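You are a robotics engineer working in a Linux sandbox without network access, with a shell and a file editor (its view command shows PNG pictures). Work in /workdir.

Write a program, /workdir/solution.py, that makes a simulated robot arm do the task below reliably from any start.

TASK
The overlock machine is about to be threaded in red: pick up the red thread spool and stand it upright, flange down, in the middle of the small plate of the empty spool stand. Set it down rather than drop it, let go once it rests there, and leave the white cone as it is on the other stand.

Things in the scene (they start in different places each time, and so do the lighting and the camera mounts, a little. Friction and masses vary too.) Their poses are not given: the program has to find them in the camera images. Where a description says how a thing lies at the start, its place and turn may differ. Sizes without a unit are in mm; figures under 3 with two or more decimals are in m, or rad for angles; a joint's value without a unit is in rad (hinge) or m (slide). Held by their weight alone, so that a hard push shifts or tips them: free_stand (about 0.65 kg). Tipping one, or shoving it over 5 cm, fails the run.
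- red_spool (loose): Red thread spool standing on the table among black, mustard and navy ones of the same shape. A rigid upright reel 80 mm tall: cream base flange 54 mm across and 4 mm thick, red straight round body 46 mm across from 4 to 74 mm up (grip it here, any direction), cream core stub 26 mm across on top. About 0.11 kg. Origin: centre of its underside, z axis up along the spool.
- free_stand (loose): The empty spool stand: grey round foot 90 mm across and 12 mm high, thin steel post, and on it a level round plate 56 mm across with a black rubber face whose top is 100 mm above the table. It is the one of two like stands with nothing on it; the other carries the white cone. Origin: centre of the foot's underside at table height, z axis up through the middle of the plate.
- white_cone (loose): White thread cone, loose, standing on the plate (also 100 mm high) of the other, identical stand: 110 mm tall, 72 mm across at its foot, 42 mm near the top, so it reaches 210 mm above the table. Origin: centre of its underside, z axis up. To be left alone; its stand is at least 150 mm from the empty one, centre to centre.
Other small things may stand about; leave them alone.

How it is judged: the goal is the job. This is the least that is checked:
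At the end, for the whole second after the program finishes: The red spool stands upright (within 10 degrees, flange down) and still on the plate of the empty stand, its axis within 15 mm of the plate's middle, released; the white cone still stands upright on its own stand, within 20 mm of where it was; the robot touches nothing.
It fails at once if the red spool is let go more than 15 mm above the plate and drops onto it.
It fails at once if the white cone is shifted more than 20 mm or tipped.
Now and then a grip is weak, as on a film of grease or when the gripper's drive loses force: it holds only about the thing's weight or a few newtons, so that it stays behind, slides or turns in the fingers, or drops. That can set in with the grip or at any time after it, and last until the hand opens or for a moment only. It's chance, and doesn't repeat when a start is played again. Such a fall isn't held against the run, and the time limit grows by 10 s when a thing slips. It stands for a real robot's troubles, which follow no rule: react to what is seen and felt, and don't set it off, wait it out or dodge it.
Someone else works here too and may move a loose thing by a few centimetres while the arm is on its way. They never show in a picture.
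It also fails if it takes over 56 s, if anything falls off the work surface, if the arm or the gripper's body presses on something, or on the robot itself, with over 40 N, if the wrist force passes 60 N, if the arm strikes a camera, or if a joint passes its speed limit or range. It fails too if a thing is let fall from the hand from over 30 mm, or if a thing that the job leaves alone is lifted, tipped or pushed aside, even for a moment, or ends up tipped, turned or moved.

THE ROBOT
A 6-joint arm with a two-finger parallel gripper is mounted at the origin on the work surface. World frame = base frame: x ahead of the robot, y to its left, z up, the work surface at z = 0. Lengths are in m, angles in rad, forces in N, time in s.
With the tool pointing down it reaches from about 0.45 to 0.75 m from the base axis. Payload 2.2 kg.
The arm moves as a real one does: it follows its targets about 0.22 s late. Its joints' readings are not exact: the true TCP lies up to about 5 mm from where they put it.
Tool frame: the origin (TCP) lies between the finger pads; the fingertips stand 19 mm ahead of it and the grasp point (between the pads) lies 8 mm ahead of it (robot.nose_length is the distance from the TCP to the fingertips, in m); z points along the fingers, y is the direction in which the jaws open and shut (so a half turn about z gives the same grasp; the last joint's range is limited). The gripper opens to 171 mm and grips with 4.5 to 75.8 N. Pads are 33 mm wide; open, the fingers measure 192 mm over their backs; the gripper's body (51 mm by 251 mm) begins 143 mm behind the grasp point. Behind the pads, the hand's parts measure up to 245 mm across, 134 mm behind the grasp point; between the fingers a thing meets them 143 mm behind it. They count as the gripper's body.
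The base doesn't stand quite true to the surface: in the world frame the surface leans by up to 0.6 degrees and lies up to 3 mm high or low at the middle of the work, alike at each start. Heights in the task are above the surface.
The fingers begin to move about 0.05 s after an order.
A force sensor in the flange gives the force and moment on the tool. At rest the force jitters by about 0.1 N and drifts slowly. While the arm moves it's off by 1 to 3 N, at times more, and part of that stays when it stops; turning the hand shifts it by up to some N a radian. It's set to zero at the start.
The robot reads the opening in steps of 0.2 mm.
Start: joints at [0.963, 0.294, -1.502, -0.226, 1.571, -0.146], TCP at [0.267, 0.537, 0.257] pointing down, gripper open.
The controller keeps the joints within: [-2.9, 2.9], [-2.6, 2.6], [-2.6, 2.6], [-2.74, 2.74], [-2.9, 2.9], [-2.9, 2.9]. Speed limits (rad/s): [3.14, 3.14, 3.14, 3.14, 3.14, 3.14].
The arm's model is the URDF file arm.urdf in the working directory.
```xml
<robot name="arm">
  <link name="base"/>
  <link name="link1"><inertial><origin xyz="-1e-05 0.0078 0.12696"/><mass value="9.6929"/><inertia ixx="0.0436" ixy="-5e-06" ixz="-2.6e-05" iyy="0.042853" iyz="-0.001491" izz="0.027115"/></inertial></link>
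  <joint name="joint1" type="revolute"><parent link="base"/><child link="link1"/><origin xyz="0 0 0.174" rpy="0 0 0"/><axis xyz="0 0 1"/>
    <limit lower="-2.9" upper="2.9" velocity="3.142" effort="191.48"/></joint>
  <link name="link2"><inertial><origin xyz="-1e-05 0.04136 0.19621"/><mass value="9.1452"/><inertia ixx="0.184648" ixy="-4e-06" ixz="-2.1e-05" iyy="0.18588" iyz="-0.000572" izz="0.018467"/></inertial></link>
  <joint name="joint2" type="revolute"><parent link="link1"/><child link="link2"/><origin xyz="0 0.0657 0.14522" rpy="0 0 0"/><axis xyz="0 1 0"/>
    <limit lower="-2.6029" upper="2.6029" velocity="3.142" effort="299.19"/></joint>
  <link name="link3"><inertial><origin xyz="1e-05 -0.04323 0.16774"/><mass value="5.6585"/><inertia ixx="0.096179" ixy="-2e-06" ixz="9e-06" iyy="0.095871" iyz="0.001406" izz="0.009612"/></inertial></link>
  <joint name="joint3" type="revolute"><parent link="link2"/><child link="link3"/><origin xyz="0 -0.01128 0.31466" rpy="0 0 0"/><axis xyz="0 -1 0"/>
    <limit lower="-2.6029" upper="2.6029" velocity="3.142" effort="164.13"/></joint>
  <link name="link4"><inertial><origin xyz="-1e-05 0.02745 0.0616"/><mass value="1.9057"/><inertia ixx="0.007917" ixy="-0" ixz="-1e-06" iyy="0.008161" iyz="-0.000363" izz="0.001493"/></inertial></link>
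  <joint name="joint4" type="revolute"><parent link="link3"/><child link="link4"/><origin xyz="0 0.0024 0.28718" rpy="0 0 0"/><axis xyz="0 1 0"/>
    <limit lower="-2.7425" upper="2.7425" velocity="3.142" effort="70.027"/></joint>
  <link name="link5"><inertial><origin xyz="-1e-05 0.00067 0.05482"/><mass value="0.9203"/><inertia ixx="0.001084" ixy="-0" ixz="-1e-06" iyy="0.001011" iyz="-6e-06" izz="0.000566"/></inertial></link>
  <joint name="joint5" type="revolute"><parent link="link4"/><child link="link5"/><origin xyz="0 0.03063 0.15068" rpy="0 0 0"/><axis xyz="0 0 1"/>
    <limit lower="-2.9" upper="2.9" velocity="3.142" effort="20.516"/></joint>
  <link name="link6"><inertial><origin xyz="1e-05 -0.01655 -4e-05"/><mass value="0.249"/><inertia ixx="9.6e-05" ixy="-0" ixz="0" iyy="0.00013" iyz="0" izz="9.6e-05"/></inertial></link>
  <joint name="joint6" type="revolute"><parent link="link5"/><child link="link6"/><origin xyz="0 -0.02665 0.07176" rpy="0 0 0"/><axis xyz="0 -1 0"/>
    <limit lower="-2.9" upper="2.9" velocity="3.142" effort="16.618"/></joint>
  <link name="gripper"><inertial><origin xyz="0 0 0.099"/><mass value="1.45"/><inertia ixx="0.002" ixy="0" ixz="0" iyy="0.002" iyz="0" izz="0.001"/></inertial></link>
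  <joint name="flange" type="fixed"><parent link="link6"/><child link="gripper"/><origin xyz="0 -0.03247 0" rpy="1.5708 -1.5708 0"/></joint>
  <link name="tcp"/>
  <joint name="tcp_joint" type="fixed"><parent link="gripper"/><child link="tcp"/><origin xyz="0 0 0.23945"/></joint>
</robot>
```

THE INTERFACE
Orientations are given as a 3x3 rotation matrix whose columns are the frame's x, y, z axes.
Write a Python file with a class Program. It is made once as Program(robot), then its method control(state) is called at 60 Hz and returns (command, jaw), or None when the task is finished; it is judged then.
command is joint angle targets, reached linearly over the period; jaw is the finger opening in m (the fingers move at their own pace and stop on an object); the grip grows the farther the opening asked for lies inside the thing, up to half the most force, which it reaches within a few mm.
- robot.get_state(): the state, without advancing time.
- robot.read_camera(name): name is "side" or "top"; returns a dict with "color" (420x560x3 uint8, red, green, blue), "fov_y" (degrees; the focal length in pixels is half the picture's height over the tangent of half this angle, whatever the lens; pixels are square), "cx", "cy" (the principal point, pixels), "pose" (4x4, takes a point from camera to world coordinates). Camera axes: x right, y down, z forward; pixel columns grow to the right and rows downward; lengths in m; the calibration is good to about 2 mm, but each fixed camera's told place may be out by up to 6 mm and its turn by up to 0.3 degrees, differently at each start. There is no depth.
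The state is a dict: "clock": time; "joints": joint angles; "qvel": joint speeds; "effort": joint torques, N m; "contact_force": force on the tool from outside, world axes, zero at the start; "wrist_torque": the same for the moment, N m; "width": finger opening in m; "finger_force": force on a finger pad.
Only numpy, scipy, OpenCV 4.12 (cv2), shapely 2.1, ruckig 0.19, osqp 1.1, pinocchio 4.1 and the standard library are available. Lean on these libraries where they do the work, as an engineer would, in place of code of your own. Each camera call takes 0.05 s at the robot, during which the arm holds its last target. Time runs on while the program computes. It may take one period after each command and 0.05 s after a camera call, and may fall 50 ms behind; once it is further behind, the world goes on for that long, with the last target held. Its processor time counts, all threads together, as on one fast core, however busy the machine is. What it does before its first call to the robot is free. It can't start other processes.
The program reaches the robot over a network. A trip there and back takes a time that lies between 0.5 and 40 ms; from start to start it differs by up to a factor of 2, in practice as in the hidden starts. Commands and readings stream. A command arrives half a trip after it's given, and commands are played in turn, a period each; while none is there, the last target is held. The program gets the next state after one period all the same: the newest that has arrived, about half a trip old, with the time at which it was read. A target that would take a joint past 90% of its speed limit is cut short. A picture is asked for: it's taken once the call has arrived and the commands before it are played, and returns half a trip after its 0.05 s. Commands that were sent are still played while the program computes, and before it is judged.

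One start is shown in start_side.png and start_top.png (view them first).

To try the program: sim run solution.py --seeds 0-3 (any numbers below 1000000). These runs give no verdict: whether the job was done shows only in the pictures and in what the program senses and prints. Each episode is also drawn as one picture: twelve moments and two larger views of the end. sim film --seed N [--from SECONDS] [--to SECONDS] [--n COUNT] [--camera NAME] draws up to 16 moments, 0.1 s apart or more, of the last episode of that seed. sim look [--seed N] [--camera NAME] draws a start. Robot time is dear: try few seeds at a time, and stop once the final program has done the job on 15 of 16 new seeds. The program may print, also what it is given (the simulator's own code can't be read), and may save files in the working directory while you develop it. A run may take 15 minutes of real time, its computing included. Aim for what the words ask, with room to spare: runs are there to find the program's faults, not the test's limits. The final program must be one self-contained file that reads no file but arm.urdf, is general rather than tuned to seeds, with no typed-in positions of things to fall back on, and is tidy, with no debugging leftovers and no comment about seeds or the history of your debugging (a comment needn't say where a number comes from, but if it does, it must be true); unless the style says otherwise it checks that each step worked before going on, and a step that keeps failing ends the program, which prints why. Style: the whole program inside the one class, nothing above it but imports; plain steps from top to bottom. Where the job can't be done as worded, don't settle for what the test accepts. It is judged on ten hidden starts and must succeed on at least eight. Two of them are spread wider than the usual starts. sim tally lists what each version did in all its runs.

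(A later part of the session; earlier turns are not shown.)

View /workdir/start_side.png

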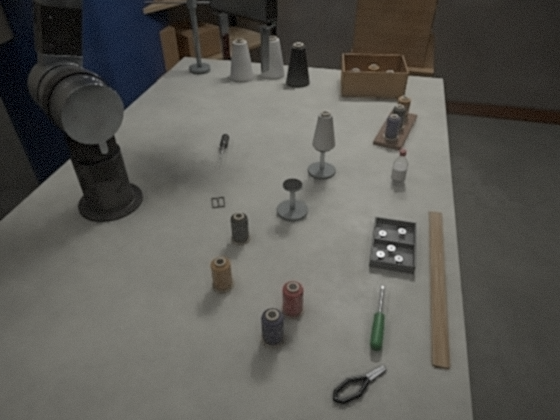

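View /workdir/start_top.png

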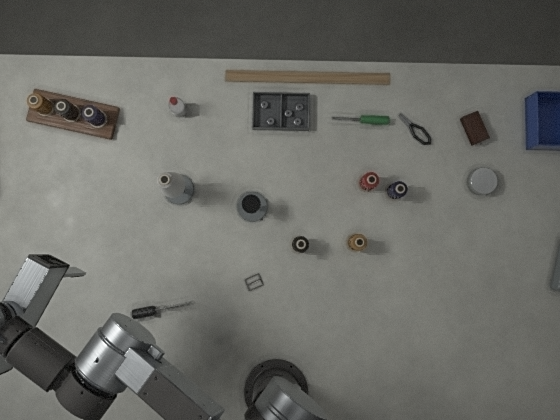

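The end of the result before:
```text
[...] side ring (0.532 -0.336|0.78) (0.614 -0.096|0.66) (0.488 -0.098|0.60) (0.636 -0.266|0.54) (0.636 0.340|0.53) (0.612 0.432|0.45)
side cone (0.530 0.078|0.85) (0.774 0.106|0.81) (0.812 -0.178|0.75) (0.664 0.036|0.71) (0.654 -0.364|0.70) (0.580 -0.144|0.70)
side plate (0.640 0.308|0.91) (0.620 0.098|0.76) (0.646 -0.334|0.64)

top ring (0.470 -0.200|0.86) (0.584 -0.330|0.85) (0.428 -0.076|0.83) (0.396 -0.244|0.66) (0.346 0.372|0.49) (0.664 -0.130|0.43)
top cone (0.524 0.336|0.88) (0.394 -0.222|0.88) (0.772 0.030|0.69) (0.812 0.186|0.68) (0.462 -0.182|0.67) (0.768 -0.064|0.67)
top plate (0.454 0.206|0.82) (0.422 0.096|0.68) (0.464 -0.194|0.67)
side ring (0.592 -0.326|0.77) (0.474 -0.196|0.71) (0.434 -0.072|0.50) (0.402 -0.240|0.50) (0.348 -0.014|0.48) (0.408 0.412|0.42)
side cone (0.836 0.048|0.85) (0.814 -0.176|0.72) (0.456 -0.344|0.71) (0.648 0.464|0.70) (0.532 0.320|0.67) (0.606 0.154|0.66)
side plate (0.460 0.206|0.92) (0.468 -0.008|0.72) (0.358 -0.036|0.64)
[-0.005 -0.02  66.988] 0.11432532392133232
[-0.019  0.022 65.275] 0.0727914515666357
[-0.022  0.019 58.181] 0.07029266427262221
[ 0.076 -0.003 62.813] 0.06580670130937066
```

```bash
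cd /workdir; python3 - <<'E'
s=open('dev/p1.py').read()
s=s[:s.index('ring=((')]
s+='''
ring=(([0,.006,.009,.0115,.0145,.02],[0,0,1,1,.2,.2]),.018)
hole=(([0,.005,.010,.02],[0,0,1,1]),.0121)
cring=(([0,.006,.010,.02],[0,0,1,1]),.020)
for d in D:
  print()
  for n,name,T,z,k in(('top','ring',ring,.08,6),('top','hole',hole,.08,7),('side','hole',hole,.08,7),('top','cone',cring,.21,4)):
        c=d[n][0];im=np.mean([k['color'] for k in d[n]],0).astype(np.float32)
        o,xs,ys=ortho(c,im,(.58,0),(.3,.52),z,.002)
        t,m,h=tmpl(*T,.002)
        s=cv2.matchTemplate(o[...,2],t,cv2.TM_CCOEFF_NORMED,mask=m);s=np.nan_to_num(s)
        out=[]
        for _ in range(k):
            i,j=np.unravel_index(s.argmax(),s.shape);p=o[i:i+2*h+1,j:j+2*h+1,2];out.append('(%.3f %.3f|%.2f %.2f)'%(xs[i+h],ys[j+h],s[i,j],p[m>0].std()/p[m>0].mean()));s[max(i-15,0):i+15,max(j-15,0):j+15]=0
        print(n,name,*out)
'''
open('dev/p2.py','w').write(s)
E
python3 dev/p2.py
```

```text

top ring (0.552 -0.054|0.95 0.52) (0.584 -0.138|0.90 0.56) (0.476 -0.256|0.89 0.67) (0.624 -0.296|0.80 0.44) (0.554 0.028|0.44 0.01) (0.598 -0.456|0.44 0.01)
top hole (0.584 -0.138|0.97 0.51) (0.476 -0.256|0.96 0.53) (0.552 -0.054|0.95 0.51) (0.624 -0.296|0.94 0.55) (0.510 0.190|0.84 0.59) (0.414 0.318|0.77 0.01) (0.740 -0.482|0.76 0.01)
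side hole (0.798 -0.508|340282346638528859811704183484516925440.00 nan) (0.828 -0.508|340282346638528859811704183484516925440.00 nan) (0.864 -0.504|340282346638528859811704183484516925440.00 nan) (0.630 -0.308|0.99 0.46) (0.482 -0.268|0.98 0.45) (0.460 0.372|0.97 0.42) (0.558 -0.068|0.96 0.44)
top cone (0.500 0.174|0.84 0.36) (0.792 0.206|0.78 0.28) (0.452 0.144|0.69 0.19) (0.670 0.174|0.68 0.02)

top ring (0.624 -0.234|0.92 0.56) (0.466 -0.106|0.91 0.66) (0.572 -0.096|0.87 0.58) (0.450 -0.226|0.79 0.41) (0.372 0.492|0.51 0.01) (0.636 -0.104|0.51 0.01)
top hole (0.466 -0.106|0.96 0.54) (0.624 -0.234|0.95 0.56) (0.572 -0.098|0.95 0.53) (0.450 -0.226|0.94 0.53) (0.596 0.376|0.83 0.56) (0.822 -0.068|0.82 0.29) (0.684 0.488|0.73 0.01)
side hole (0.828 -0.506|340282346638528859811704183484516925440.00 nan) (0.622 -0.230|0.97 0.31) (0.464 -0.104|0.96 0.34) (0.568 -0.094|0.96 0.23) (0.448 -0.222|0.94 0.41) (0.648 0.356|0.86 0.01) (0.622 0.404|0.86 0.01)
top cone (0.744 0.294|0.81 0.30) (0.578 0.346|0.80 0.36) (0.784 -0.060|0.70 0.20) (0.746 -0.056|0.69 0.17)

top ring (0.502 -0.030|0.90 0.50) (0.450 -0.196|0.89 0.54) (0.618 -0.170|0.88 0.64) (0.572 -0.258|0.85 0.41) (0.392 0.058|0.46 0.01) (0.400 -0.102|0.44 0.01)
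top hole (0.450 -0.198|0.96 0.52) (0.618 -0.172|0.95 0.54) (0.572 -0.258|0.94 0.53) (0.502 -0.030|0.94 0.54) (0.494 0.108|0.84 0.59) (0.820 0.028|0.79 0.18) (0.572 0.504|0.75 0.01)
side hole (0.804 -0.502|340282346638528859811704183484516925440.00 nan) (0.844 -0.508|340282346638528859811704183484516925440.00 nan) (0.452 -0.194|0.94 0.35) (0.574 -0.254|0.94 0.30) (0.620 -0.166|0.93 0.15) (0.442 0.298|0.93 0.16) (0.788 0.388|0.86 0.17)
top cone (0.772 0.230|0.83 0.29) (0.486 0.098|0.81 0.37) (0.784 0.026|0.75 0.14) (0.762 -0.320|0.68 0.17)

top ring (0.626 -0.236|0.89 0.58) (0.482 -0.278|0.89 0.47) (0.422 -0.102|0.88 0.63) (0.568 -0.158|0.83 0.41) (0.794 0.238|0.46 0.07) (0.540 0.476|0.45 0.01)
top hole (0.626 -0.236|0.98 0.54) (0.568 -0.158|0.95 0.53) (0.422 -0.102|0.94 0.50) (0.482 -0.280|0.94 0.50) (0.596 0.412|0.83 0.56) (0.576 0.336|0.79 0.33) (0.842 0.114|0.77 0.01)
side hole (0.836 -0.508|340282346638528859811704183484516925440.00 nan) (0.476 -0.280|0.96 0.27) (0.620 -0.236|0.96 0.20) (0.414 -0.102|0.90 0.22) (0.562 -0.158|0.86 0.17) (0.760 -0.352|0.85 0.33) (0.470 0.226|0.82 0.01)
top cone (0.784 0.220|0.84 0.29) (0.578 0.374|0.78 0.37) (0.560 0.304|0.76 0.24) (0.786 -0.062|0.64 0.19)

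top ring (0.512 -0.096|0.94 0.67) (0.458 -0.242|0.91 0.59) (0.600 -0.218|0.91 0.52) (0.624 -0.110|0.85 0.41) (0.702 -0.016|0.49 0.01) (0.790 -0.420|0.46 0.01)
top hole (0.512 -0.096|0.97 0.56) (0.624 -0.110|0.96 0.55) (0.458 -0.242|0.95 0.56) (0.600 -0.218|0.94 0.55) (0.514 0.114|0.83 0.61) (0.474 0.072|0.81 0.22) (0.794 -0.344|0.77 0.21)
side hole (0.790 -0.508|340282346638528859811704183484516925440.00 nan) (0.842 -0.494|340282346638528859811704183484516925440.00 nan) (0.600 -0.216|0.99 0.41) (0.454 0.312|0.96 0.41) (0.458 -0.242|0.96 0.44) (0.624 -0.106|0.95 0.40) (0.510 -0.094|0.95 0.45)
top cone (0.502 0.106|0.86 0.37) (0.788 0.200|0.79 0.29) (0.770 0.034|0.68 0.13) (0.466 0.068|0.66 0.22)

top ring (0.590 -0.086|0.93 0.65) (0.504 -0.066|0.92 0.57) (0.640 -0.214|0.89 0.50) (0.462 -0.222|0.87 0.39) (0.340 -0.502|0.49 0.01) (0.626 0.006|0.49 0.01)
top hole (0.590 -0.086|0.97 0.53) (0.504 -0.066|0.97 0.53) (0.640 -0.216|0.95 0.53) (0.462 -0.222|0.94 0.51) (0.634 0.386|0.87 0.55) (0.574 0.298|0.75 0.33) (0.810 -0.072|0.73 0.25)
side hole (0.836 -0.504|340282346638528859811704183484516925440.00 nan) (0.868 -0.506|340282346638528859811704183484516925440.00 nan) (0.464 -0.224|0.97 0.27) (0.642 -0.214|0.92 0.21) (0.506 -0.066|0.89 0.25) (0.592 -0.086|0.85 0.12) (0.338 0.110|0.80 0.01)
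top cone (0.824 0.272|0.80 0.32) (0.612 0.352|0.77 0.37) (0.816 0.148|0.72 0.06) (0.776 0.026|0.71 0.17)

top ring (0.570 -0.174|0.91 0.35) (0.622 -0.086|0.89 0.38) (0.640 -0.328|0.86 0.44) (0.408 -0.204|0.83 0.27) (0.390 0.466|0.46 0.01) (0.748 0.290|0.41 0.01)
top hole (0.570 -0.174|0.95 0.38) (0.640 -0.328|0.95 0.39) (0.624 -0.086|0.95 0.38) (0.408 -0.204|0.93 0.36) (0.570 0.388|0.81 0.46) (0.832 -0.142|0.76 0.16) (0.638 0.098|0.74 0.02)
side hole (0.790 -0.506|340282346638528859811704183484516925440.00 nan) (0.846 -0.508|340282346638528859811704183484516925440.00 nan) (0.642 -0.318|0.96 0.40) (0.626 -0.078|0.95 0.36) (0.572 -0.166|0.94 0.38) (0.410 -0.196|0.91 0.22) (0.300 -0.150|0.86 0.01)
top cone (0.760 0.232|0.81 0.27) (0.558 0.354|0.81 0.31) (0.786 -0.162|0.63 0.15) (0.794 -0.132|0.61 0.12)

top ring (0.480 -0.216|0.91 0.57) (0.564 -0.114|0.90 0.66) (0.604 -0.200|0.88 0.53) (0.444 -0.110|0.85 0.40) (0.774 0.370|0.47 0.01) (0.388 -0.334|0.46 0.01)
top hole (0.480 -0.216|0.97 0.54) (0.564 -0.114|0.97 0.55) (0.444 -0.110|0.96 0.55) (0.604 -0.200|0.95 0.55) (0.542 0.160|0.85 0.63) (0.746 0.426|0.76 0.01) (0.822 0.030|0.75 0.19)
side hole (0.476 -0.210|0.94 0.25) (0.438 -0.106|0.87 0.17) (0.600 -0.194|0.86 0.13) (0.328 -0.006|0.82 0.20) (0.648 0.048|0.80 0.03) (0.818 0.270|0.78 0.33) (0.366 0.342|0.77 0.01)
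top cone (0.528 0.146|0.83 0.38) (0.786 0.220|0.83 0.30) (0.512 0.092|0.66 0.22) (0.776 -0.064|0.64 0.20)

top ring (0.422 -0.072|0.90 0.65) (0.516 -0.110|0.89 0.53) (0.560 -0.312|0.88 0.58) (0.606 -0.134|0.86 0.44) (0.836 0.186|0.46 0.01) (0.688 0.280|0.46 0.01)
top hole (0.606 -0.134|0.96 0.56) (0.422 -0.072|0.96 0.54) (0.560 -0.312|0.94 0.56) (0.516 -0.112|0.92 0.54) (0.628 0.328|0.85 0.60) (0.750 0.262|0.73 0.01) (0.798 0.192|0.70 0.34)
side hole (0.842 -0.506|340282346638528859811704183484516925440.00 nan) (0.558 -0.314|0.98 0.28) (0.516 -0.114|0.92 0.16) (0.604 -0.136|0.89 0.16) (0.420 -0.074|0.88 0.17) (0.604 -0.022|0.84 0.01) (0.518 0.172|0.83 0.01)
top cone (0.762 0.176|0.84 0.30) (0.608 0.300|0.74 0.40) (0.782 -0.064|0.69 0.22) (0.592 0.236|0.68 0.26)

top ring (0.494 -0.038|0.94 0.45) (0.434 -0.218|0.91 0.51) (0.582 -0.302|0.90 0.51) (0.592 -0.116|0.84 0.36) (0.470 0.446|0.43 0.01) (0.698 0.276|0.41 0.01)
top hole (0.434 -0.218|0.97 0.44) (0.592 -0.116|0.96 0.48) (0.494 -0.038|0.95 0.45) (0.582 -0.302|0.94 0.52) (0.580 0.360|0.81 0.43) (0.566 0.290|0.79 0.22) (0.816 -0.070|0.71 0.26)
side hole (0.784 -0.504|340282346638528859811704183484516925440.00 nan) (0.814 -0.508|340282346638528859811704183484516925440.00 nan) (0.846 -0.490|340282346638528859811704183484516925440.00 nan) (0.580 -0.294|0.96 0.15) (0.430 -0.208|0.96 0.20) (0.490 -0.028|0.91 0.13) (0.348 0.018|0.85 0.13)
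top cone (0.768 0.176|0.82 0.27) (0.564 0.330|0.75 0.31) (0.782 -0.064|0.69 0.18) (0.552 0.264|0.67 0.20)

top ring (0.542 -0.336|0.91 0.53) (0.498 -0.096|0.90 0.70) (0.626 -0.098|0.89 0.60) (0.646 -0.266|0.84 0.41) (0.320 0.074|0.44 0.23) (0.640 -0.482|0.44 0.01)
top hole (0.626 -0.098|0.97 0.54) (0.542 -0.338|0.96 0.54) (0.498 -0.098|0.95 0.55) (0.646 -0.266|0.94 0.56) (0.558 0.084|0.86 0.60) (0.636 0.456|0.75 0.01) (0.676 0.150|0.75 0.01)
side hole (0.792 -0.508|340282346638528859811704183484516925440.00 nan) (0.846 -0.508|340282346638528859811704183484516925440.00 nan) (0.532 -0.336|0.98 0.36) (0.614 -0.096|0.97 0.28) (0.486 -0.096|0.97 0.32) (0.636 -0.264|0.95 0.33) (0.488 0.272|0.93 0.29)
top cone (0.764 0.256|0.82 0.29) (0.544 0.078|0.82 0.38) (0.778 -0.060|0.71 0.17) (0.784 0.032|0.70 0.18)

top ring (0.584 -0.330|0.92 0.68) (0.470 -0.200|0.91 0.52) (0.428 -0.076|0.86 0.58) (0.396 -0.242|0.84 0.42) (0.346 0.372|0.50 0.01) (0.700 0.302|0.42 0.01)
top hole (0.584 -0.330|0.98 0.57) (0.428 -0.076|0.95 0.53) (0.396 -0.244|0.95 0.55) (0.470 -0.200|0.94 0.55) (0.538 0.368|0.86 0.52) (0.558 -0.386|0.79 0.02) (0.782 0.170|0.76 0.02)
side hole (0.788 -0.508|340282346638528859811704183484516925440.00 nan) (0.850 -0.504|340282346638528859811704183484516925440.00 nan) (0.474 -0.196|0.97 0.28) (0.590 -0.326|0.97 0.29) (0.400 -0.240|0.96 0.29) (0.434 -0.070|0.95 0.25) (0.778 0.042|0.88 0.02)
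top cone (0.812 0.186|0.81 0.32) (0.524 0.336|0.78 0.36) (0.424 0.360|0.65 0.01) (0.768 -0.064|0.63 0.25)
/workdir/dev/p2.py:29: RuntimeWarning: invalid value encountered in scalar divide
  i,j=np.unravel_index(s.argmax(),s.shape);p=o[i:i+2*h+1,j:j+2*h+1,2];out.append('(%.3f %.3f|%.2f %.2f)'%(xs[i+h],ys[j+h],s[i,j],p[m>0].std()/p[m>0].mean()));s[max(i-15,0):i+15,max(j-15,0):j+15]=0
```

```bash
cd /workdir; cat > solution.py <<'E'
import cv2
import numpy as np
import pinocchio as pin
from scipy.optimize import least_squares
from scipy.spatial.transform import Rotation


class Program:
    """Stands the red spool on the plate of the empty stand.

    The steps are generators: each `yield` lets one control period pass.
    Hand poses are those of the grasp point; lengths are in m.
    """

    class Retry(Exception):
        """A step didn't work: clear the view and start again from a fresh look."""

    class Stop(Exception):
        """The job can't go on."""

    DT = 1 / 60
    UP = np.array([0.0, 0.0, 1.0])
    JOINT_LIMITS = np.array([2.9, 2.6, 2.6, 2.74, 2.9, 2.9]) - 0.08
    GRASP_AHEAD = 0.008
    SPOOL_HEIGHT, SPOOL_WIDTH, PLATE_HEIGHT, CONE_HEIGHT = 0.080, 0.046, 0.100, 0.210
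    GRIP_HEIGHT = 0.048          # above the spool's underside
    CARRY_GAP = 0.055            # from the plate's level up to the carried spool
    TRAVEL_HEIGHT = 0.28
    JAW_OPEN, JAW_SHUT = 0.084, 0.034
    WORK_MIDDLE, WORK_HALF = np.array([0.57, 0.0]), np.array([0.30, 0.54])
    ATTEMPTS = 5

    # Round marks: colour channel, radii, brightness at those radii, contrast that counts as faint.
    MARKS = {
        "spool": (2, [0.006, 0.009, 0.0115, 0.0145, 0.018], [0, 1, 1, 0.2, 0.2], 0.08),
        "hole": (2, [0.005, 0.010, 0.0121], [0, 1, 1], 0.04),
        "cone": (0, [0.006, 0.010, 0.018], [0, 1, 1], 0.20),
        "plate": (0, [0.026, 0.030, 0.036], [0, 1, 1], 0.05),
    }

    def __init__(self, robot):
        self.robot = robot
        self.model = pin.buildModelFromUrdf("arm.urdf")
        self.data = self.model.createData()
        tcp = self.model.frames[self.model.getFrameId("tcp")]
        self.frame = self.model.addFrame(pin.Frame(
            "grasp", tcp.parentJoint, tcp.placement * pin.SE3(np.eye(3), self.GRASP_AHEAD * self.UP),
            pin.FrameType.OP_FRAME))
        self.data = self.model.createData()
        self.camera_poses = {}
        self.plate = self.cone = self.spool = None
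        self.others = []
        self.held = None         # the held spool's top and axis, in the hand's frame
        self.steps = self.job()

    def control(self, state):
        self.state = state
        try:
            next(self.steps)
        except StopIteration:
            return None
        except self.Stop as reason:
            print("Stopped:", reason)
            return None
        return self.q.copy(), self.jaw

    # ---------------------------------------------------------------- the job

    def job(self):
        self.home = np.array(self.state["joints"])
        self.q, self.jaw = self.home.copy(), self.JAW_OPEN
        trouble = None
        for attempt in range(self.ATTEMPTS + 1):
            try:
                self.survey()
                if self.spool_is_placed():
                    print("The red spool stands on the plate.")
                    return
                if attempt == self.ATTEMPTS:
                    break
                yield from self.pick_up()
                yield from self.carry_to_plate()
                yield from self.set_down()
                trouble = "the spool isn't in the middle of the plate"
            except self.Retry as reason:
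                trouble = reason
                print("Trying again:", reason)
            yield from self.withdraw()
        raise self.Stop(f"{self.ATTEMPTS} attempts failed; in the last, {trouble}")

    def survey(self):
        """With the arm out of the way, finds everything from above."""
        self.camera_poses = {}
        top, side = self.picture("top", 3), self.picture("side", 3)
        ring_height = self.PLATE_HEIGHT + self.SPOOL_HEIGHT
        spools = self.find(top, "spool", self.SPOOL_HEIGHT, 0.68, count=8)
        spools = [self.nearest(self.find(top, "hole", p[2], 0.6, p, 0.006), p, p) for p in spools]
        reds = [p for p in spools if self.is_red(top, p)]
        self.others = [p for p in spools if not self.is_red(top, p)]
        cones = [p for p in self.find(top, "cone", self.CONE_HEIGHT, 0.5, count=4)
                 if all(self.apart(self.at_height(top, p, s[2]), s) > 0.03 for s in spools)]
        if not cones:
            raise self.Stop("the white cone isn't to be seen")
        self.cone = cones[0]
        plates = [p for p in self.find(top, "plate", self.PLATE_HEIGHT, 0.74, count=3)
                  if self.darkness(top, p) > 0.4 and all(self.apart(p, s) > 0.04 for s in spools)]
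        self.spool = None
        if reds:
            self.spool = reds[0], self.UP
            raised = self.at_height(top, reds[0], ring_height)
            if not plates and self.plate is not None and self.apart(raised, self.plate) < 0.035:
                self.spool = raised, self.UP
                plates = None
        if plates:
            self.plate = plates[0]
        elif self.plate is None:
            raise self.Stop("the empty stand isn't to be seen")
        if self.spool is None:
            raise self.Stop("the red spool isn't to be seen")
        self.align_cameras(top, side, bool(plates))

    def spool_is_placed(self):
        top, _ = self.spool
        return top[2] > self.PLATE_HEIGHT + self.SPOOL_HEIGHT / 2 and self.apart(top, self.plate) < 0.007
E
echo
```

```bash
cd /workdir; cat > solution.py <<'E'
import cv2
import numpy as np
import pinocchio as pin
from scipy.optimize import least_squares
from scipy.spatial.transform import Rotation


class Program:
    """Stands the red spool on the plate of the empty stand.

    The steps are generators: each `yield` lets one control period pass.
    Hand poses are those of the grasp point, and a thing's place is the middle of its top.
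    """

    class Retry(Exception):
        """A step didn't work: clear the view and start again from a fresh look."""

    class Stop(Exception):
        """The job can't go on."""

    DT = 1 / 60
    UP = np.array([0.0, 0.0, 1.0])
    JOINT_LOW = np.array([-2.8, -0.6, -2.52, -2.66, 0.12, -2.82])    # elbow up, wrist not flipped
    JOINT_HIGH = np.array([2.8, 2.0, -0.15, 2.66, 2.82, 2.82])
    GRASP_AHEAD = 0.008
    SPOOL_HEIGHT, SPOOL_WIDTH, PLATE_HEIGHT, CONE_HEIGHT = 0.080, 0.046, 0.100, 0.210
    GRIP_HEIGHT = 0.048          # above the spool's underside
    CARRY_GAP = 0.055            # from the plate's level up to the carried spool
    TRAVEL_HEIGHT = 0.28
    JAW_OPEN, JAW_SHUT = 0.084, 0.034
    WORK_MIDDLE, WORK_HALF = np.array([0.57, 0.0]), np.array([0.30, 0.54])
    ATTEMPTS = 4

    # Round marks: colour channel, radii, brightness at those radii, contrast that counts as faint.
    MARKS = {
        "spool": (2, [0.006, 0.009, 0.0115, 0.0145, 0.018], [0, 1, 1, 0.2, 0.2], 0.08),
        "hole": (2, [0.005, 0.010, 0.0121], [0, 1, 1], 0.04),
        "cone": (0, [0.006, 0.010, 0.018], [0, 1, 1], 0.20),
        "plate": (0, [0.026, 0.030, 0.036], [0, 1, 1], 0.05),
    }

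    def __init__(self, robot):
        self.robot = robot
        self.model = pin.buildModelFromUrdf("arm.urdf")
        tcp = self.model.frames[self.model.getFrameId("tcp")]
        grasp = tcp.placement * pin.SE3(np.eye(3), self.GRASP_AHEAD * self.UP)
        self.frame = self.model.addFrame(pin.Frame("grasp", tcp.parentJoint, grasp, pin.FrameType.OP_FRAME))
        self.data = self.model.createData()
        self.hand_balls = self.model_hand()
        self.camera_poses = {}
        self.spool = self.spool_axis = self.plate = self.cone = None
        self.other_spools = []
        self.held_top = self.held_axis = None      # of the held spool, in the hand's frame
        self.steps = self.job()

    def control(self, state):
        self.state = state
        try:
            next(self.steps)
        except StopIteration:
            return None
        except self.Stop as reason:
            print("Stopped:", reason)
            return None
        return self.q.copy(), self.jaw

    # ---------------------------------------------------------------- the job

    def job(self):
        self.home = np.array(self.state["joints"])
        self.q, self.jaw = self.home.copy(), self.JAW_OPEN
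        self.align_cameras()
        self.survey()
        for _ in range(self.ATTEMPTS):
            try:
                yield from self.pick_up()
                yield from self.carry_to_plate()
                yield from self.set_down()
                trouble = "the spool isn't in the middle of the plate"
            except self.Retry as reason:
                trouble = reason
            yield from self.withdraw()
            self.survey()
            if self.spool_is_placed():
                print("The red spool stands on the plate.")
                return
            print("Attempt failed:", trouble)
        raise self.Stop(f"{self.ATTEMPTS} attempts failed")

    def pick_up(self):
        grasp = self.plan_grasp()
        yield from self.travel(self.raised(grasp, self.TRAVEL_HEIGHT))
        for _ in range(4):
            yield from self.slide(self.shifted(grasp, 0.065 * self.UP), 0.30)
            if not self.look_again():
                yield from self.slide(grasp, 0.10, force_limit=10)
                if not self.look_again():
                    break
                yield from self.slide(self.shifted(grasp, 0.065 * self.UP), 0.20)
            grasp = self.plan_grasp()
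        else:
            raise self.Retry("things keep moving")

        self.jaw = self.JAW_SHUT
        yield from self.wait_for_fingers()
        if abs(self.state["width"] - self.SPOOL_WIDTH) > 0.004:
            raise self.Retry("the fingers didn't close on the spool's body")
        top = self.track("hole", self.spool, 0.02)
        hand = self.hand_pose()
        self.held_top = hand.actInv(self.spool if top is None else top)
        self.held_axis = hand.rotation.T @ self.spool_axis

        yield from self.slide(self.shifted(grasp, 0.025 * self.UP), 0.08)
        if self.measure_slip() > 0.008:
            yield from self.slide(grasp, 0.03, force_limit=4)
            raise self.Retry("the spool slid in the fingers")

    def carry_to_plate(self):
        hand = self.pose_of(self.q)
        rise = self.PLATE_HEIGHT + self.CARRY_GAP + self.SPOOL_HEIGHT - hand.act(self.held_top)[2]
        yield from self.slide(self.shifted(hand, rise * self.UP), 0.20)
        self.look_again()
        for _ in range(4):
            yield from self.travel(self.plan_placing(), speed=0.8)
            if not self.look_again():
                break
        else:
            raise self.Retry("things keep moving")

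    def set_down(self):
        resting = self.plate + self.SPOOL_HEIGHT * self.UP
        slip = self.measure_slip()
        self.held_top = self.held_top - slip * self.held_axis
        yield from self.slide(self.placing_spool_at(resting + 0.012 * self.UP), 0.08)
        for tries_left in (2, 1, 0):
            touched = yield from self.lower_until_touch(0.024)
            if not touched:
                raise self.Retry("the plate wasn't felt")
            top = self.track("hole", resting, 0.03)
            if top is None or self.apart(top, resting) < 0.003 or not tries_left:
                break
            clear = self.shifted(self.pose_of(self.q), 0.006 * self.UP)
            yield from self.slide(clear, 0.04)
            yield from self.slide(self.shifted(clear, resting - top), 0.04)

    def withdraw(self):
        self.held_top = self.held_axis = None
        self.jaw = self.JAW_OPEN
        yield from self.wait_for_fingers()
        yield from self.slide(self.raised(self.pose_of(self.q), self.TRAVEL_HEIGHT), 0.30, settle=False)
        yield from self.travel(self.pose_of(self.home), seed=self.home)

    def spool_is_placed(self):
        on_plate = self.spool[2] > self.PLATE_HEIGHT + self.SPOOL_HEIGHT / 2
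        return on_plate and self.apart(self.spool, self.plate) < 0.007

    # ---------------------------------------------------------------- what is where

    def align_cameras(self):
        """Adjusts both cameras' poses, within their tolerances, until they agree on the marks both see."""
        views = self.picture("top"), self.picture("side")
        marks = [("hole", p) for p in self.find_spools(views[0])]
        marks += [("plate", p) for p in self.find(views[0], "plate", self.PLATE_HEIGHT, 0.78)]
        pairs = [(p, found[0]) for kind, p in marks
                 if (found := self.find(views[1], kind, p[2], 0.78, near=p, reach=0.03))]
        if not pairs:
            return
        pairs = np.array(pairs)
        pixels = [self.project(view, pairs[:, i]) for i, view in enumerate(views)]

        def adjusted(view, change):
            pose = view["pose"].copy()
            pose[:3, 3] += 0.0035 * change[:3]
            pose[:3, :3] = Rotation.from_rotvec(0.003 * change[3:]).as_matrix() @ pose[:3, :3]
            return dict(view, pose=pose)

        def misfit(changes):
            top, side = adjusted(views[0], changes[:6]), adjusted(views[1], changes[6:])
            gaps = self.on_level(top, pixels[0], pairs[:, 0, 2]) - self.on_level(side, pixels[1], pairs[:, 0, 2])
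            return np.concatenate([gaps[:, :2].ravel() / 0.001, changes])

        changes = least_squares(misfit, np.zeros(12), loss="soft_l1", f_scale=2).x
        self.camera_poses = {"top": adjusted(views[0], changes[:6])["pose"],
                             "side": adjusted(views[1], changes[6:])["pose"]}

    def survey(self):
        """With the arm out of the way, finds everything from above."""
        view = self.picture("top")
        spools = self.find_spools(view)
        reds = [p for p in spools if self.is_red(view, p)]
        self.other_spools = [p for p in spools if not self.is_red(view, p)]

        def is_no_spool(point):
            return all(self.apart(self.seen_at(view, point, s[2]), s) > 0.03 for s in spools)

        cones = list(filter(is_no_spool, self.find(view, "cone", self.CONE_HEIGHT, 0.5)))
        if not cones:
            raise self.Stop("the white cone isn't to be seen")
        self.cone = cones[0]

        plates = list(filter(is_no_spool, self.find(view, "plate", self.PLATE_HEIGHT, 0.78)))
        if plates:
            self.plate = plates[0]
        if self.plate is None:
            raise self.Stop("the empty stand isn't to be seen")

        if not reds:
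            raise self.Stop("the red spool isn't to be seen")
        raised = self.seen_at(view, reds[0], self.PLATE_HEIGHT + self.SPOOL_HEIGHT)
        self.spool = raised if self.apart(raised, self.plate) < 0.035 else reds[0]
        self.spool_axis = self.UP

    def look_again(self):
        """Updates what the arm doesn't hide, and tells whether anything has moved."""
        views = self.picture("top", 1), self.picture("side")
        moved = False

        def updated(kind, place):
            nonlocal moved
            found = self.track(kind, place, 0.06, views)
            if found is None or self.apart(found, place) < 0.004:
                return place
            moved = True
            return found

        if self.held_top is None:
            self.spool = updated("hole", self.spool)
        self.plate = updated("plate", self.plate)
        self.other_spools = [updated("hole", p) for p in self.other_spools]
        return moved

    def track(self, kind, place, reach, views=None):
        """Finds a mark near its last place, at the same height, with a camera that has a clear sight of it."""
        for view in views or [self.picture("side")]:
            if self.sight(self.q, view["pose"][:3, 3], place) > 0.012:
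                found = self.find(view, kind, place[2], 0.78, near=place, reach=reach)
                if found:
                    return found[0]
        return None

    def measure_slip(self):
        """How far the held spool has sunk in the fingers."""
        view = self.picture("side")
        expected = self.hand_pose().act(self.held_top)
        found = self.track("hole", expected - 0.015 * self.UP, 0.035, [view])
        if found is None:
            return 0.0
        ray = found - view["pose"][:3, 3]
        along = (expected - found)[:2] @ ray[:2] / (ray[:2] @ ray[:2])
        return expected[2] - (found + along * ray)[2]

    # ---------------------------------------------------------------- pictures

    def picture(self, name, count=2):
        shots = [self.robot.read_camera(name) for _ in range(count)]
        shot = shots[0]
        return {"image": np.mean([s["color"] for s in shots], axis=0, dtype=np.float32),
                "focal": shot["color"].shape[0] / 2 / np.tan(np.radians(shot["fov_y"]) / 2),
                "centre": np.array([shot["cx"], shot["cy"]]),
                "pose": self.camera_poses.get(name, np.array(shot["pose"]))}

    @staticmethod
    def project(view, points):
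        local = (points - view["pose"][:3, 3]) @ view["pose"][:3, :3]
        return local[..., :2] / local[..., 2:] * view["focal"] + view["centre"]

    @staticmethod
    def on_level(view, pixels, height):
        """Where the pixels' rays reach a height."""
        slopes = (pixels - view["centre"]) / view["focal"]
        rays = np.concatenate([slopes, np.ones_like(slopes[..., :1])], axis=-1) @ view["pose"][:3, :3].T
        eye = view["pose"][:3, 3]
        return eye + rays * ((height - eye[2]) / rays[..., 2])[..., None]

    def seen_at(self, view, point, height):
        return self.on_level(view, self.project(view, point), height)

    def colours(self, view, points):
        pixels = np.atleast_3d(self.project(view, points)).astype(np.float32)
        return cv2.remap(view["image"], pixels, None, cv2.INTER_CUBIC, borderMode=cv2.BORDER_REPLICATE)

    def find(self, view, kind, height, least_score, near=None, reach=None):
        """Places, best first, where a round mark shows in the picture laid flat at the mark's height."""
        channel, radii, brightness, faint = self.MARKS[kind]
        step = 0.002 if near is None else 0.001
        middle, half = (self.WORK_MIDDLE, self.WORK_HALF) if near is None else (near, [reach + radii[-1]] * 2)
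        x, y = np.meshgrid(*(m + np.arange(-h, h, step) for m, h in zip(middle, half)), indexing="ij")
        grid = np.dstack([x, y, np.full_like(x, height)])
        flat = self.colours(view, grid)[..., channel]

        n = int(radii[-1] / step)
        radius = step * np.hypot(*np.mgrid[-n:n + 1, -n:n + 1])
        weight = (radius <= radii[-1]) / np.sum(radius <= radii[-1])
        pattern = np.interp(radius, radii, brightness)
        pattern -= np.sum(weight * pattern)
        pattern /= np.sqrt(np.sum(weight * pattern ** 2))
        mean, square, match = (cv2.filter2D(image, -1, kernel) for image, kernel in
                               ((flat, weight), (flat ** 2, weight), (flat, weight * pattern)))
        score = match / np.sqrt(np.abs(square - mean ** 2) + (faint * mean) ** 2 + 1)

        peaks = (score == cv2.dilate(score, np.ones((2 * n + 1,) * 2, np.uint8))) & (score > least_score)
        places = []
        for i, j in sorted(np.argwhere(peaks[n:-n, n:-n]) + n, key=lambda ij: -score[tuple(ij)]):
            offsets = [(a - c) / (2 * (a - 2 * b + c) - 1e-9)
                       for a, b, c in (score[i - 1:i + 2, j], score[i, j - 1:j + 2])]
            places.append(grid[i, j] + step * np.array([*offsets, 0]))
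        return [p for p in places if near is None or self.apart(p, near) < reach]

    def find_spools(self, view):
        rough = self.find(view, "spool", self.SPOOL_HEIGHT, 0.68)
        return [p for near in rough for p in self.find(view, "hole", near[2], 0.7, near, 0.006)[:1]]

    @staticmethod
    def redness(colours):
        red, green, blue = np.moveaxis(colours, -1, 0)
        return np.minimum(red - green, red - 2 * green + blue) / (red + green + blue + 20)

    def is_red(self, view, top):
        rim = top + self.circle(0.018, -0.006)
        return np.median(self.redness(self.colours(view, rim[None]))) > 0.08

    # ---------------------------------------------------------------- planning

    def plan_grasp(self):
        """The grip from above that keeps best clear of other things and leaves the spool in sight."""
        point = self.spool - (self.SPOOL_HEIGHT - self.GRIP_HEIGHT) * self.UP
        down = np.diag([1.0, -1.0, -1.0])
        poses = [pin.SE3(self.yawed(down, yaw), point) for yaw in np.radians(np.arange(0, 360, 10))]
        return self.best_pose(poses, self.spool, "no way to grip the spool")

    def plan_placing(self):
        """The best pose that holds the spool upright over the plate."""
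        resting = self.plate + self.SPOOL_HEIGHT * self.UP
        now = self.pose_of(self.q).rotation
        upright = Rotation.align_vectors([self.UP], [now @ self.held_axis])[0].as_matrix() @ now
        turns = [self.yawed(upright, yaw) for yaw in np.radians(np.arange(0, 360, 10))]
        poses = [pin.SE3(turn, resting - turn @ self.held_top) for turn in turns]
        return self.shifted(self.best_pose(poses, resting, "no way to reach the plate"), self.CARRY_GAP * self.UP)

    def placing_spool_at(self, top):
        pose = self.pose_of(self.q)
        return self.shifted(pose, top - self.hand_pose().act(self.held_top))

    def best_pose(self, poses, spool_top, complaint):
        eye = self.camera_poses["side"][:3, 3]
        things = self.obstacles(spool_top)
        rated = []
        for pose in poses:
            q = self.solve(pose)
            if q is None:
                continue
            room = self.room(self.arm_balls(q), things)
            if room > 0.004:
                merit = min(room, 0.03) + 0.3 * min(self.sight(q, eye, spool_top), 0.03)
                rated.append((merit - 0.002 * np.linalg.norm(q - self.q), pose))
        if not rated:
            raise self.Stop(complaint)
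        return max(rated, key=lambda entry: entry[0])[1]

    def plan_route(self, goal):
        """A joint path to the goal, bowed sideways or upward as far as clearance calls for."""
        start, things = self.q.copy(), self.obstacles()
        halfway = (start + goal) / 2
        middle = self.pose_of(halfway)
        sideways = np.cross(self.UP, self.pose_of(goal).translation - self.pose_of(start).translation)
        sideways /= np.linalg.norm(sideways) + 1e-9
        rated = []
        for aside, up in [(0, 0)] + [(a, u) for u in (0, 0.08, 0.16) for a in (0, -0.06, 0.06, -0.12, 0.12)][1:]:
            via = self.solve(self.shifted(middle, aside * sideways + up * self.UP), halfway)
            if via is None:
                continue

            def route(s, bow=via - halfway):
                return start + s * (goal - start) + 4 * s * (1 - s) * bow

            room = min(self.room(self.arm_balls(route(s), load=True), things) for s in np.linspace(0.1, 0.9, 13))
            rated.append((min(room, 0.04) - 0.03 * abs(aside) - 0.08 * up, room, route))
            if room > 0.04 and not aside and not up:
                break
        _, room, route = max(rated, key=lambda entry: entry[0])
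        if room < 0.004:
            raise self.Stop("no clear way for the arm")
        return route

    def obstacles(self, spool_top=None):
        """Upright cylinders (x, y, radius, height); without the stand that is under the spool's top."""
        rows = [(0, 0, 0.11, 0.42)] + [(*p[:2], 0.027, p[2]) for p in self.other_spools]
        rows += [(*self.cone[:2], r, h) for r, h in ((0.045, 0.012), (0.036, 0.13), (0.031, 0.17), (0.025, 0.21))]
        rows += [(*self.plate[:2], 0.045, 0.012), (*self.plate[:2], 0.028, self.PLATE_HEIGHT)]
        return np.array(rows)

    @staticmethod
    def room(balls, cylinders):
        """The least distance from balls (x, y, z, radius) to the cylinders and the table."""
        out = np.hypot(balls[:, None, 0] - cylinders[:, 0], balls[:, None, 1] - cylinders[:, 1]) - cylinders[:, 2]
        over = balls[:, None, 2] - cylinders[:, 3]
        gaps = np.hypot(np.maximum(out, 0), np.maximum(over, 0)) + np.minimum(np.maximum(out, over), 0)
        return np.min(np.minimum(gaps.min(axis=1), balls[:, 2]) - balls[:, 3])

    def sight(self, q, eye, point):
        """How far the arm stays from the line between a camera and a point."""
        balls = self.arm_balls(q, whole=True)
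        ray = (eye - point) / np.linalg.norm(eye - point)
        offsets = balls[:, :3] - point
        return np.min(np.linalg.norm(offsets - np.maximum(offsets @ ray, 0)[:, None] * ray, axis=1) - balls[:, 3])

    def model_hand(self):
        """Balls (x, y, z, radius) that fill the open fingers and the gripper's body."""
        balls = []
        for back in np.arange(-0.006, 0.14, 0.012):
            radius = 0.006 + 0.09 * max(back, 0)
            balls += [(x, side * (self.JAW_OPEN / 2 + radius), -back, radius)
                      for x in (-0.011, 0, 0.011) for side in (-1, 1)]
        balls += [(0, y, -back, 0.032) for y in np.linspace(-0.105, 0.105, 9) for back in (0.165, 0.2)]
        return np.array(balls)

    def arm_balls(self, q, load=False, whole=False):
        hand = self.pose_of(q)
        local = self.hand_balls
        if load and self.held_top is not None:
            spool = [(*(self.held_top - depth * self.held_axis), 0.03) for depth in (0.02, 0.045, 0.07)]
            local = np.vstack([local, spool])
        joints = [self.data.oMi[i].translation for i in range(2 if whole else 4, 7)]
        links = np.vstack([np.linspace(a, b, 5) for a, b in zip(joints, joints[1:])])
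        return np.vstack([np.c_[local[:, :3] @ hand.rotation.T + hand.translation, local[:, 3]],
                          np.c_[links, np.full(len(links), 0.075)]])

    # ---------------------------------------------------------------- geometry

    def pose_of(self, q):
        pin.framesForwardKinematics(self.model, self.data, q)
        return self.data.oMf[self.frame].copy()

    def hand_pose(self):
        return self.pose_of(np.array(self.state["joints"]))

    def solve(self, pose, seed=None):
        """Joint angles for a hand pose, or None."""
        if seed is None:
            bearing = np.arctan2(pose.translation[1], pose.translation[0])
            seeds = [np.array([bearing, *self.home[1:5], twist]) for twist in (-2.4, -0.8, 0.8, 2.4)]
            seed = max(seeds, key=lambda q: np.trace(self.pose_of(q).rotation.T @ pose.rotation))
        q = seed.copy()
        for _ in range(30):
            error = pin.log6(self.pose_of(q).actInv(pose)).vector
            if np.linalg.norm(error) < 2e-5:
                return q
            jacobian = pin.computeFrameJacobian(self.model, self.data, q, self.frame, pin.LOCAL)
            step = jacobian.T @ np.linalg.solve(jacobian @ jacobian.T + 1e-5 * np.eye(6), error)
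            q = np.clip(q + step / max(1, np.abs(step).max() / 0.4), self.JOINT_LOW, self.JOINT_HIGH)
        return None

    @staticmethod
    def shifted(pose, offset):
        return pin.SE3(pose.rotation, pose.translation + offset)

    def raised(self, pose, height):
        return self.shifted(pose, max(height - pose.translation[2], 0) * self.UP)

    def yawed(self, rotation, angle):
        return pin.exp3(angle * self.UP) @ rotation

    @staticmethod
    def apart(a, b):
        return np.linalg.norm(a[:2] - b[:2])

    @staticmethod
    def circle(radius, height):
        angles = np.linspace(0, 2 * np.pi, 24, endpoint=False)
        return np.c_[radius * np.cos(angles), radius * np.sin(angles), np.full(24, height)]

    # ---------------------------------------------------------------- moving

    def tick(self):
        yield
        if self.held_top is not None and self.state["width"] < self.SPOOL_WIDTH - 0.006:
            raise self.Retry("the spool slipped out of the fingers")

    def wait(self, seconds):
        for _ in range(round(seconds / self.DT)):
            yield from self.tick()

    def wait_for_fingers(self):
        yield from self.wait(0.25)
        for _ in range(20):
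            width = self.state["width"]
            yield from self.wait(0.1)
            if abs(self.state["width"] - width) < 0.0003:
                break

    def settle(self):
        yield from self.wait(0.45)

    def progress(self, seconds):
        """A smooth run from 0 to 1, one value a period."""
        t = np.linspace(0, 1, int(seconds / self.DT) + 2)[1:]
        return t ** 3 * (10 - 15 * t + 6 * t ** 2)

    def travel(self, pose, speed=1.3, seed=None):
        goal = self.solve(pose, seed)
        if goal is None:
            raise self.Stop("a pose is out of reach")
        route = self.plan_route(goal)
        steepest = np.abs(np.diff([route(s) for s in np.linspace(0, 1, 11)], axis=0) * [1, 1, 1, 0.7, 0.7, 0.6]).max() * 10
        for s in self.progress(max(1.9 * steepest / speed, 0.8)):
            self.q = route(s)
            yield from self.tick()
        yield from self.settle()

    def step_to(self, pose):
        q = self.solve(pose, self.q)
        if q is None or np.abs(q - self.q).max() > 2.5 * self.DT:
            raise self.Retry("the arm can't follow the line")
        self.q = q
        yield from self.tick()

    def slide(self, pose, speed, force_limit=np.inf, settle=True):
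        start = self.pose_of(self.q)
        shift, turn = pose.translation - start.translation, pin.log3(start.rotation.T @ pose.rotation)
        rest = np.array(self.state["contact_force"])
        seconds = max(1.9 * np.linalg.norm(shift) / speed, 1.9 * np.linalg.norm(turn) / 1.5, 0.4)
        for s in self.progress(seconds):
            yield from self.step_to(pin.SE3(start.rotation @ pin.exp3(s * turn), start.translation + s * shift))
            if np.linalg.norm(self.state["contact_force"] - rest) > force_limit:
                self.q = np.array(self.state["joints"])
                raise self.Retry("the hand met something")
        if settle:
            yield from self.settle()

    def lower_until_touch(self, depth):
        start, speed = self.pose_of(self.q), 0.010
        rest = self.state["contact_force"][2]
        for sunk in np.arange(0, depth, speed * self.DT):
            yield from self.step_to(self.shifted(start, -sunk * self.UP))
            if self.state["contact_force"][2] - rest > 3.0:
                yield from self.slide(self.shifted(start, -(sunk - 0.22 * speed) * self.UP), 0.1)
                return True
        return False
E
cat > dev/off.py <<'E'
import pickle,glob,cv2,numpy as np,time,sys
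sys.path.insert(0,'.');from solution import Program
np.set_printoptions(precision=4,suppress=True,linewidth=200)
fs=sorted(glob.glob('data/cap_*'),key=lambda f:int(f.split('_')[1]))
class R:
    def __init__(s,d):s.d=d;s.i=0
    def read_camera(s,n):s.i+=1;return s.d[n][s.i%3]
def make(f):
    d=pickle.load(open(f,'rb'));p=Program(R(d));p.state=d['state'];p.home=p.q=d['state']['joints'];return p,d
if __name__=='__main__':
  for f in fs:
    p,d=make(f);t=time.process_time();p.align_cameras();t1=time.process_time();p.survey();t2=time.process_time();g=p.plan_grasp();t3=time.process_time()
    top,side=p.picture('top'),p.picture('side')
    res=[]
    for k,x in [('hole',p.spool),('plate',p.plate)]+[('hole',o) for o in p.other_spools]:
        r=p.find(side,k,x[2],.78,x,.06);res.append((len(r),(1000*(r[0]-x)[:2]).round(1).tolist() if r else None))
    raw=dict(top,pose=d['top'][0]['pose'])
    print(p.spool,p.plate,p.cone,len(p.find(top,'cone',.21,.5)),len(p.find(top,'plate',.1,.78)),'shift',(1000*(p.spool-p.on_level(raw,p.project(top,p.spool),.08))).round(1),'jaw',g.rotation[:2,1].round(2),np.round([t1-t,t2-t1,t3-t2],2));print('    ',res)
E
python3 dev/off.py
```

```text
[ 0.5539 -0.0585  0.08  ] [0.6366 0.3324 0.1   ] [0.5021 0.17   0.21  ] 5 1 shift [ 2.4 -3.9 -0. ] jaw [-0.77 -0.64] [0.2  0.2  0.03]
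     [(1, [-0.6, 0.9]), (1, [0.8, -0.5]), (1, [-0.3, -0.8]), (1, [-0.3, 0.6]), (1, [0.4, -0.2])]
[ 0.6209 -0.2266  0.08  ] [0.485  0.0378 0.1   ] [0.5753 0.3517 0.21  ] 4 1 shift [-3.5  7.9 -0. ] jaw [-0.87 -0.5 ] [0.21 0.22 0.02]
     [(1, [0.3, 0.7]), (1, [0.9, -2.9]), (1, [-0.4, 0.2]), (1, [-0.4, 1.4]), (1, [-0.5, -0.3])]
[ 0.5008 -0.0186  0.08  ] [0.5282 0.3938 0.1   ] [0.4848 0.1105 0.21  ] 3 1 shift [-1.1 12.3 -0. ] jaw [-0.77 -0.64] [0.2  0.22 0.02]
     [(1, [-1.6, 1.2]), (1, [0.3, -0.3]), (1, [0.3, 1.1]), (1, [-0.8, -0.1]), (1, [-0.1, 0.0])]
[ 0.4783 -0.2753  0.08  ] [0.4593 0.0751 0.1   ] [0.573  0.3782 0.21  ] 4 1 shift [-4.1  3.9 -0. ] jaw [-0.64 -0.77] [0.18 0.21 0.03]
     [(1, [-0.2, -0.3]), (1, [0.5, -2.0]), (1, [-1.5, 0.8]), (1, [0.8, 0.4]), (1, [0.1, 0.6])]
[ 0.5999 -0.2154  0.08  ] [0.498  0.3961 0.1   ] [0.501  0.1085 0.21  ] 5 1 shift [-0.8  3.2 -0. ] jaw [-0.87 -0.5 ] [0.17 0.22 0.03]
     [(1, [0.5, -0.1]), (1, [0.1, -0.4]), (1, [-0.3, -1.2]), (1, [-0.4, 0.7]), (1, [0.1, 1.2])]
[ 0.641  -0.2124  0.08  ] [0.5028 0.0792 0.1   ] [0.6114 0.3558 0.21  ] 6 1 shift [ 0.9  3.  -0. ] jaw [-0.87 -0.5 ] [0.2  0.21 0.03]
     [(1, [1.0, 0.4]), (1, [0.2, -2.3]), (1, [0.0, 1.2]), (1, [-0.9, 0.9]), (1, [-0.3, -0.6])]
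[ 0.5684 -0.1648  0.08  ] [0.5685 0.201  0.1   ] [0.5577 0.3633 0.21  ] 3 1 shift [-1.4  9.7 -0. ] jaw [-0.98 -0.17] [0.2  0.22 0.03]
     [(1, [-0.4, 0.5]), (1, [2.5, -0.7]), (1, [-0.3, 0.9]), (1, [-0.0, 0.5]), (1, [-0.9, -0.9])]
[ 0.5996 -0.1934  0.08  ] [0.6108 0.2566 0.1   ] [0.5242 0.1516 0.21  ] 5 1 shift [-3.8  6.2 -0. ] jaw [-0.87 -0.5 ] [0.2  0.21 0.02]
     [(1, [0.6, 1.1]), (1, [0.7, -0.7]), (0, None), (1, [-0.4, -0.1]), (1, [-1.1, -0.1])]
[ 0.5145 -0.1064  0.08  ] [0.4481 0.1411 0.1   ] [0.6062 0.3048 0.21  ] 5 1 shift [-2.3  4.7 -0. ] jaw [-0.64 -0.77] [0.21 0.21 0.03]
     [(1, [-0.2, 0.6]), (1, [0.6, -2.8]), (1, [-1.3, 0.8]), (1, [0.1, -0.5]), (1, [0.6, 0.8])]
[ 0.5801 -0.2957  0.08  ] [0.4856 0.1312 0.1   ] [0.5631 0.3364 0.21  ] 6 1 shift [-1.3  7.1 -0. ] jaw [-0.77 -0.64] [0.17 0.2  0.02]
     [(1, [1.0, -0.0]), (1, [0.1, -1.4]), (1, [-0.7, 1.8]), (1, [-0.6, 0.1]), (0, None)]
[ 0.536  -0.3335  0.08  ] [0.6453 0.3153 0.1   ] [0.5373 0.081  0.21  ] 8 1 shift [-6.3  3.7 -0. ] jaw [-0.64 -0.77] [0.2  0.22 0.03]
     [(1, [0.7, -0.8]), (1, [0.1, -0.7]), (1, [-0.7, 0.4]), (1, [-0.5, 1.1]), (1, [0.2, 0.2])]
Traceback (most recent call last):
  File "/workdir/dev/off.py", line 12, in <module>
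    p,d=make(f);t=time.process_time();p.align_cameras();t1=time.process_time();p.survey();t2=time.process_time();g=p.plan_grasp();t3=time.process_time()
                                                                               ~~~~~~~~^^
  File "/workdir/solution.py", line 205, in survey
    raise self.Stop("the empty stand isn't to be seen")
solution.Program.Stop: the empty stand isn't to be seen
```

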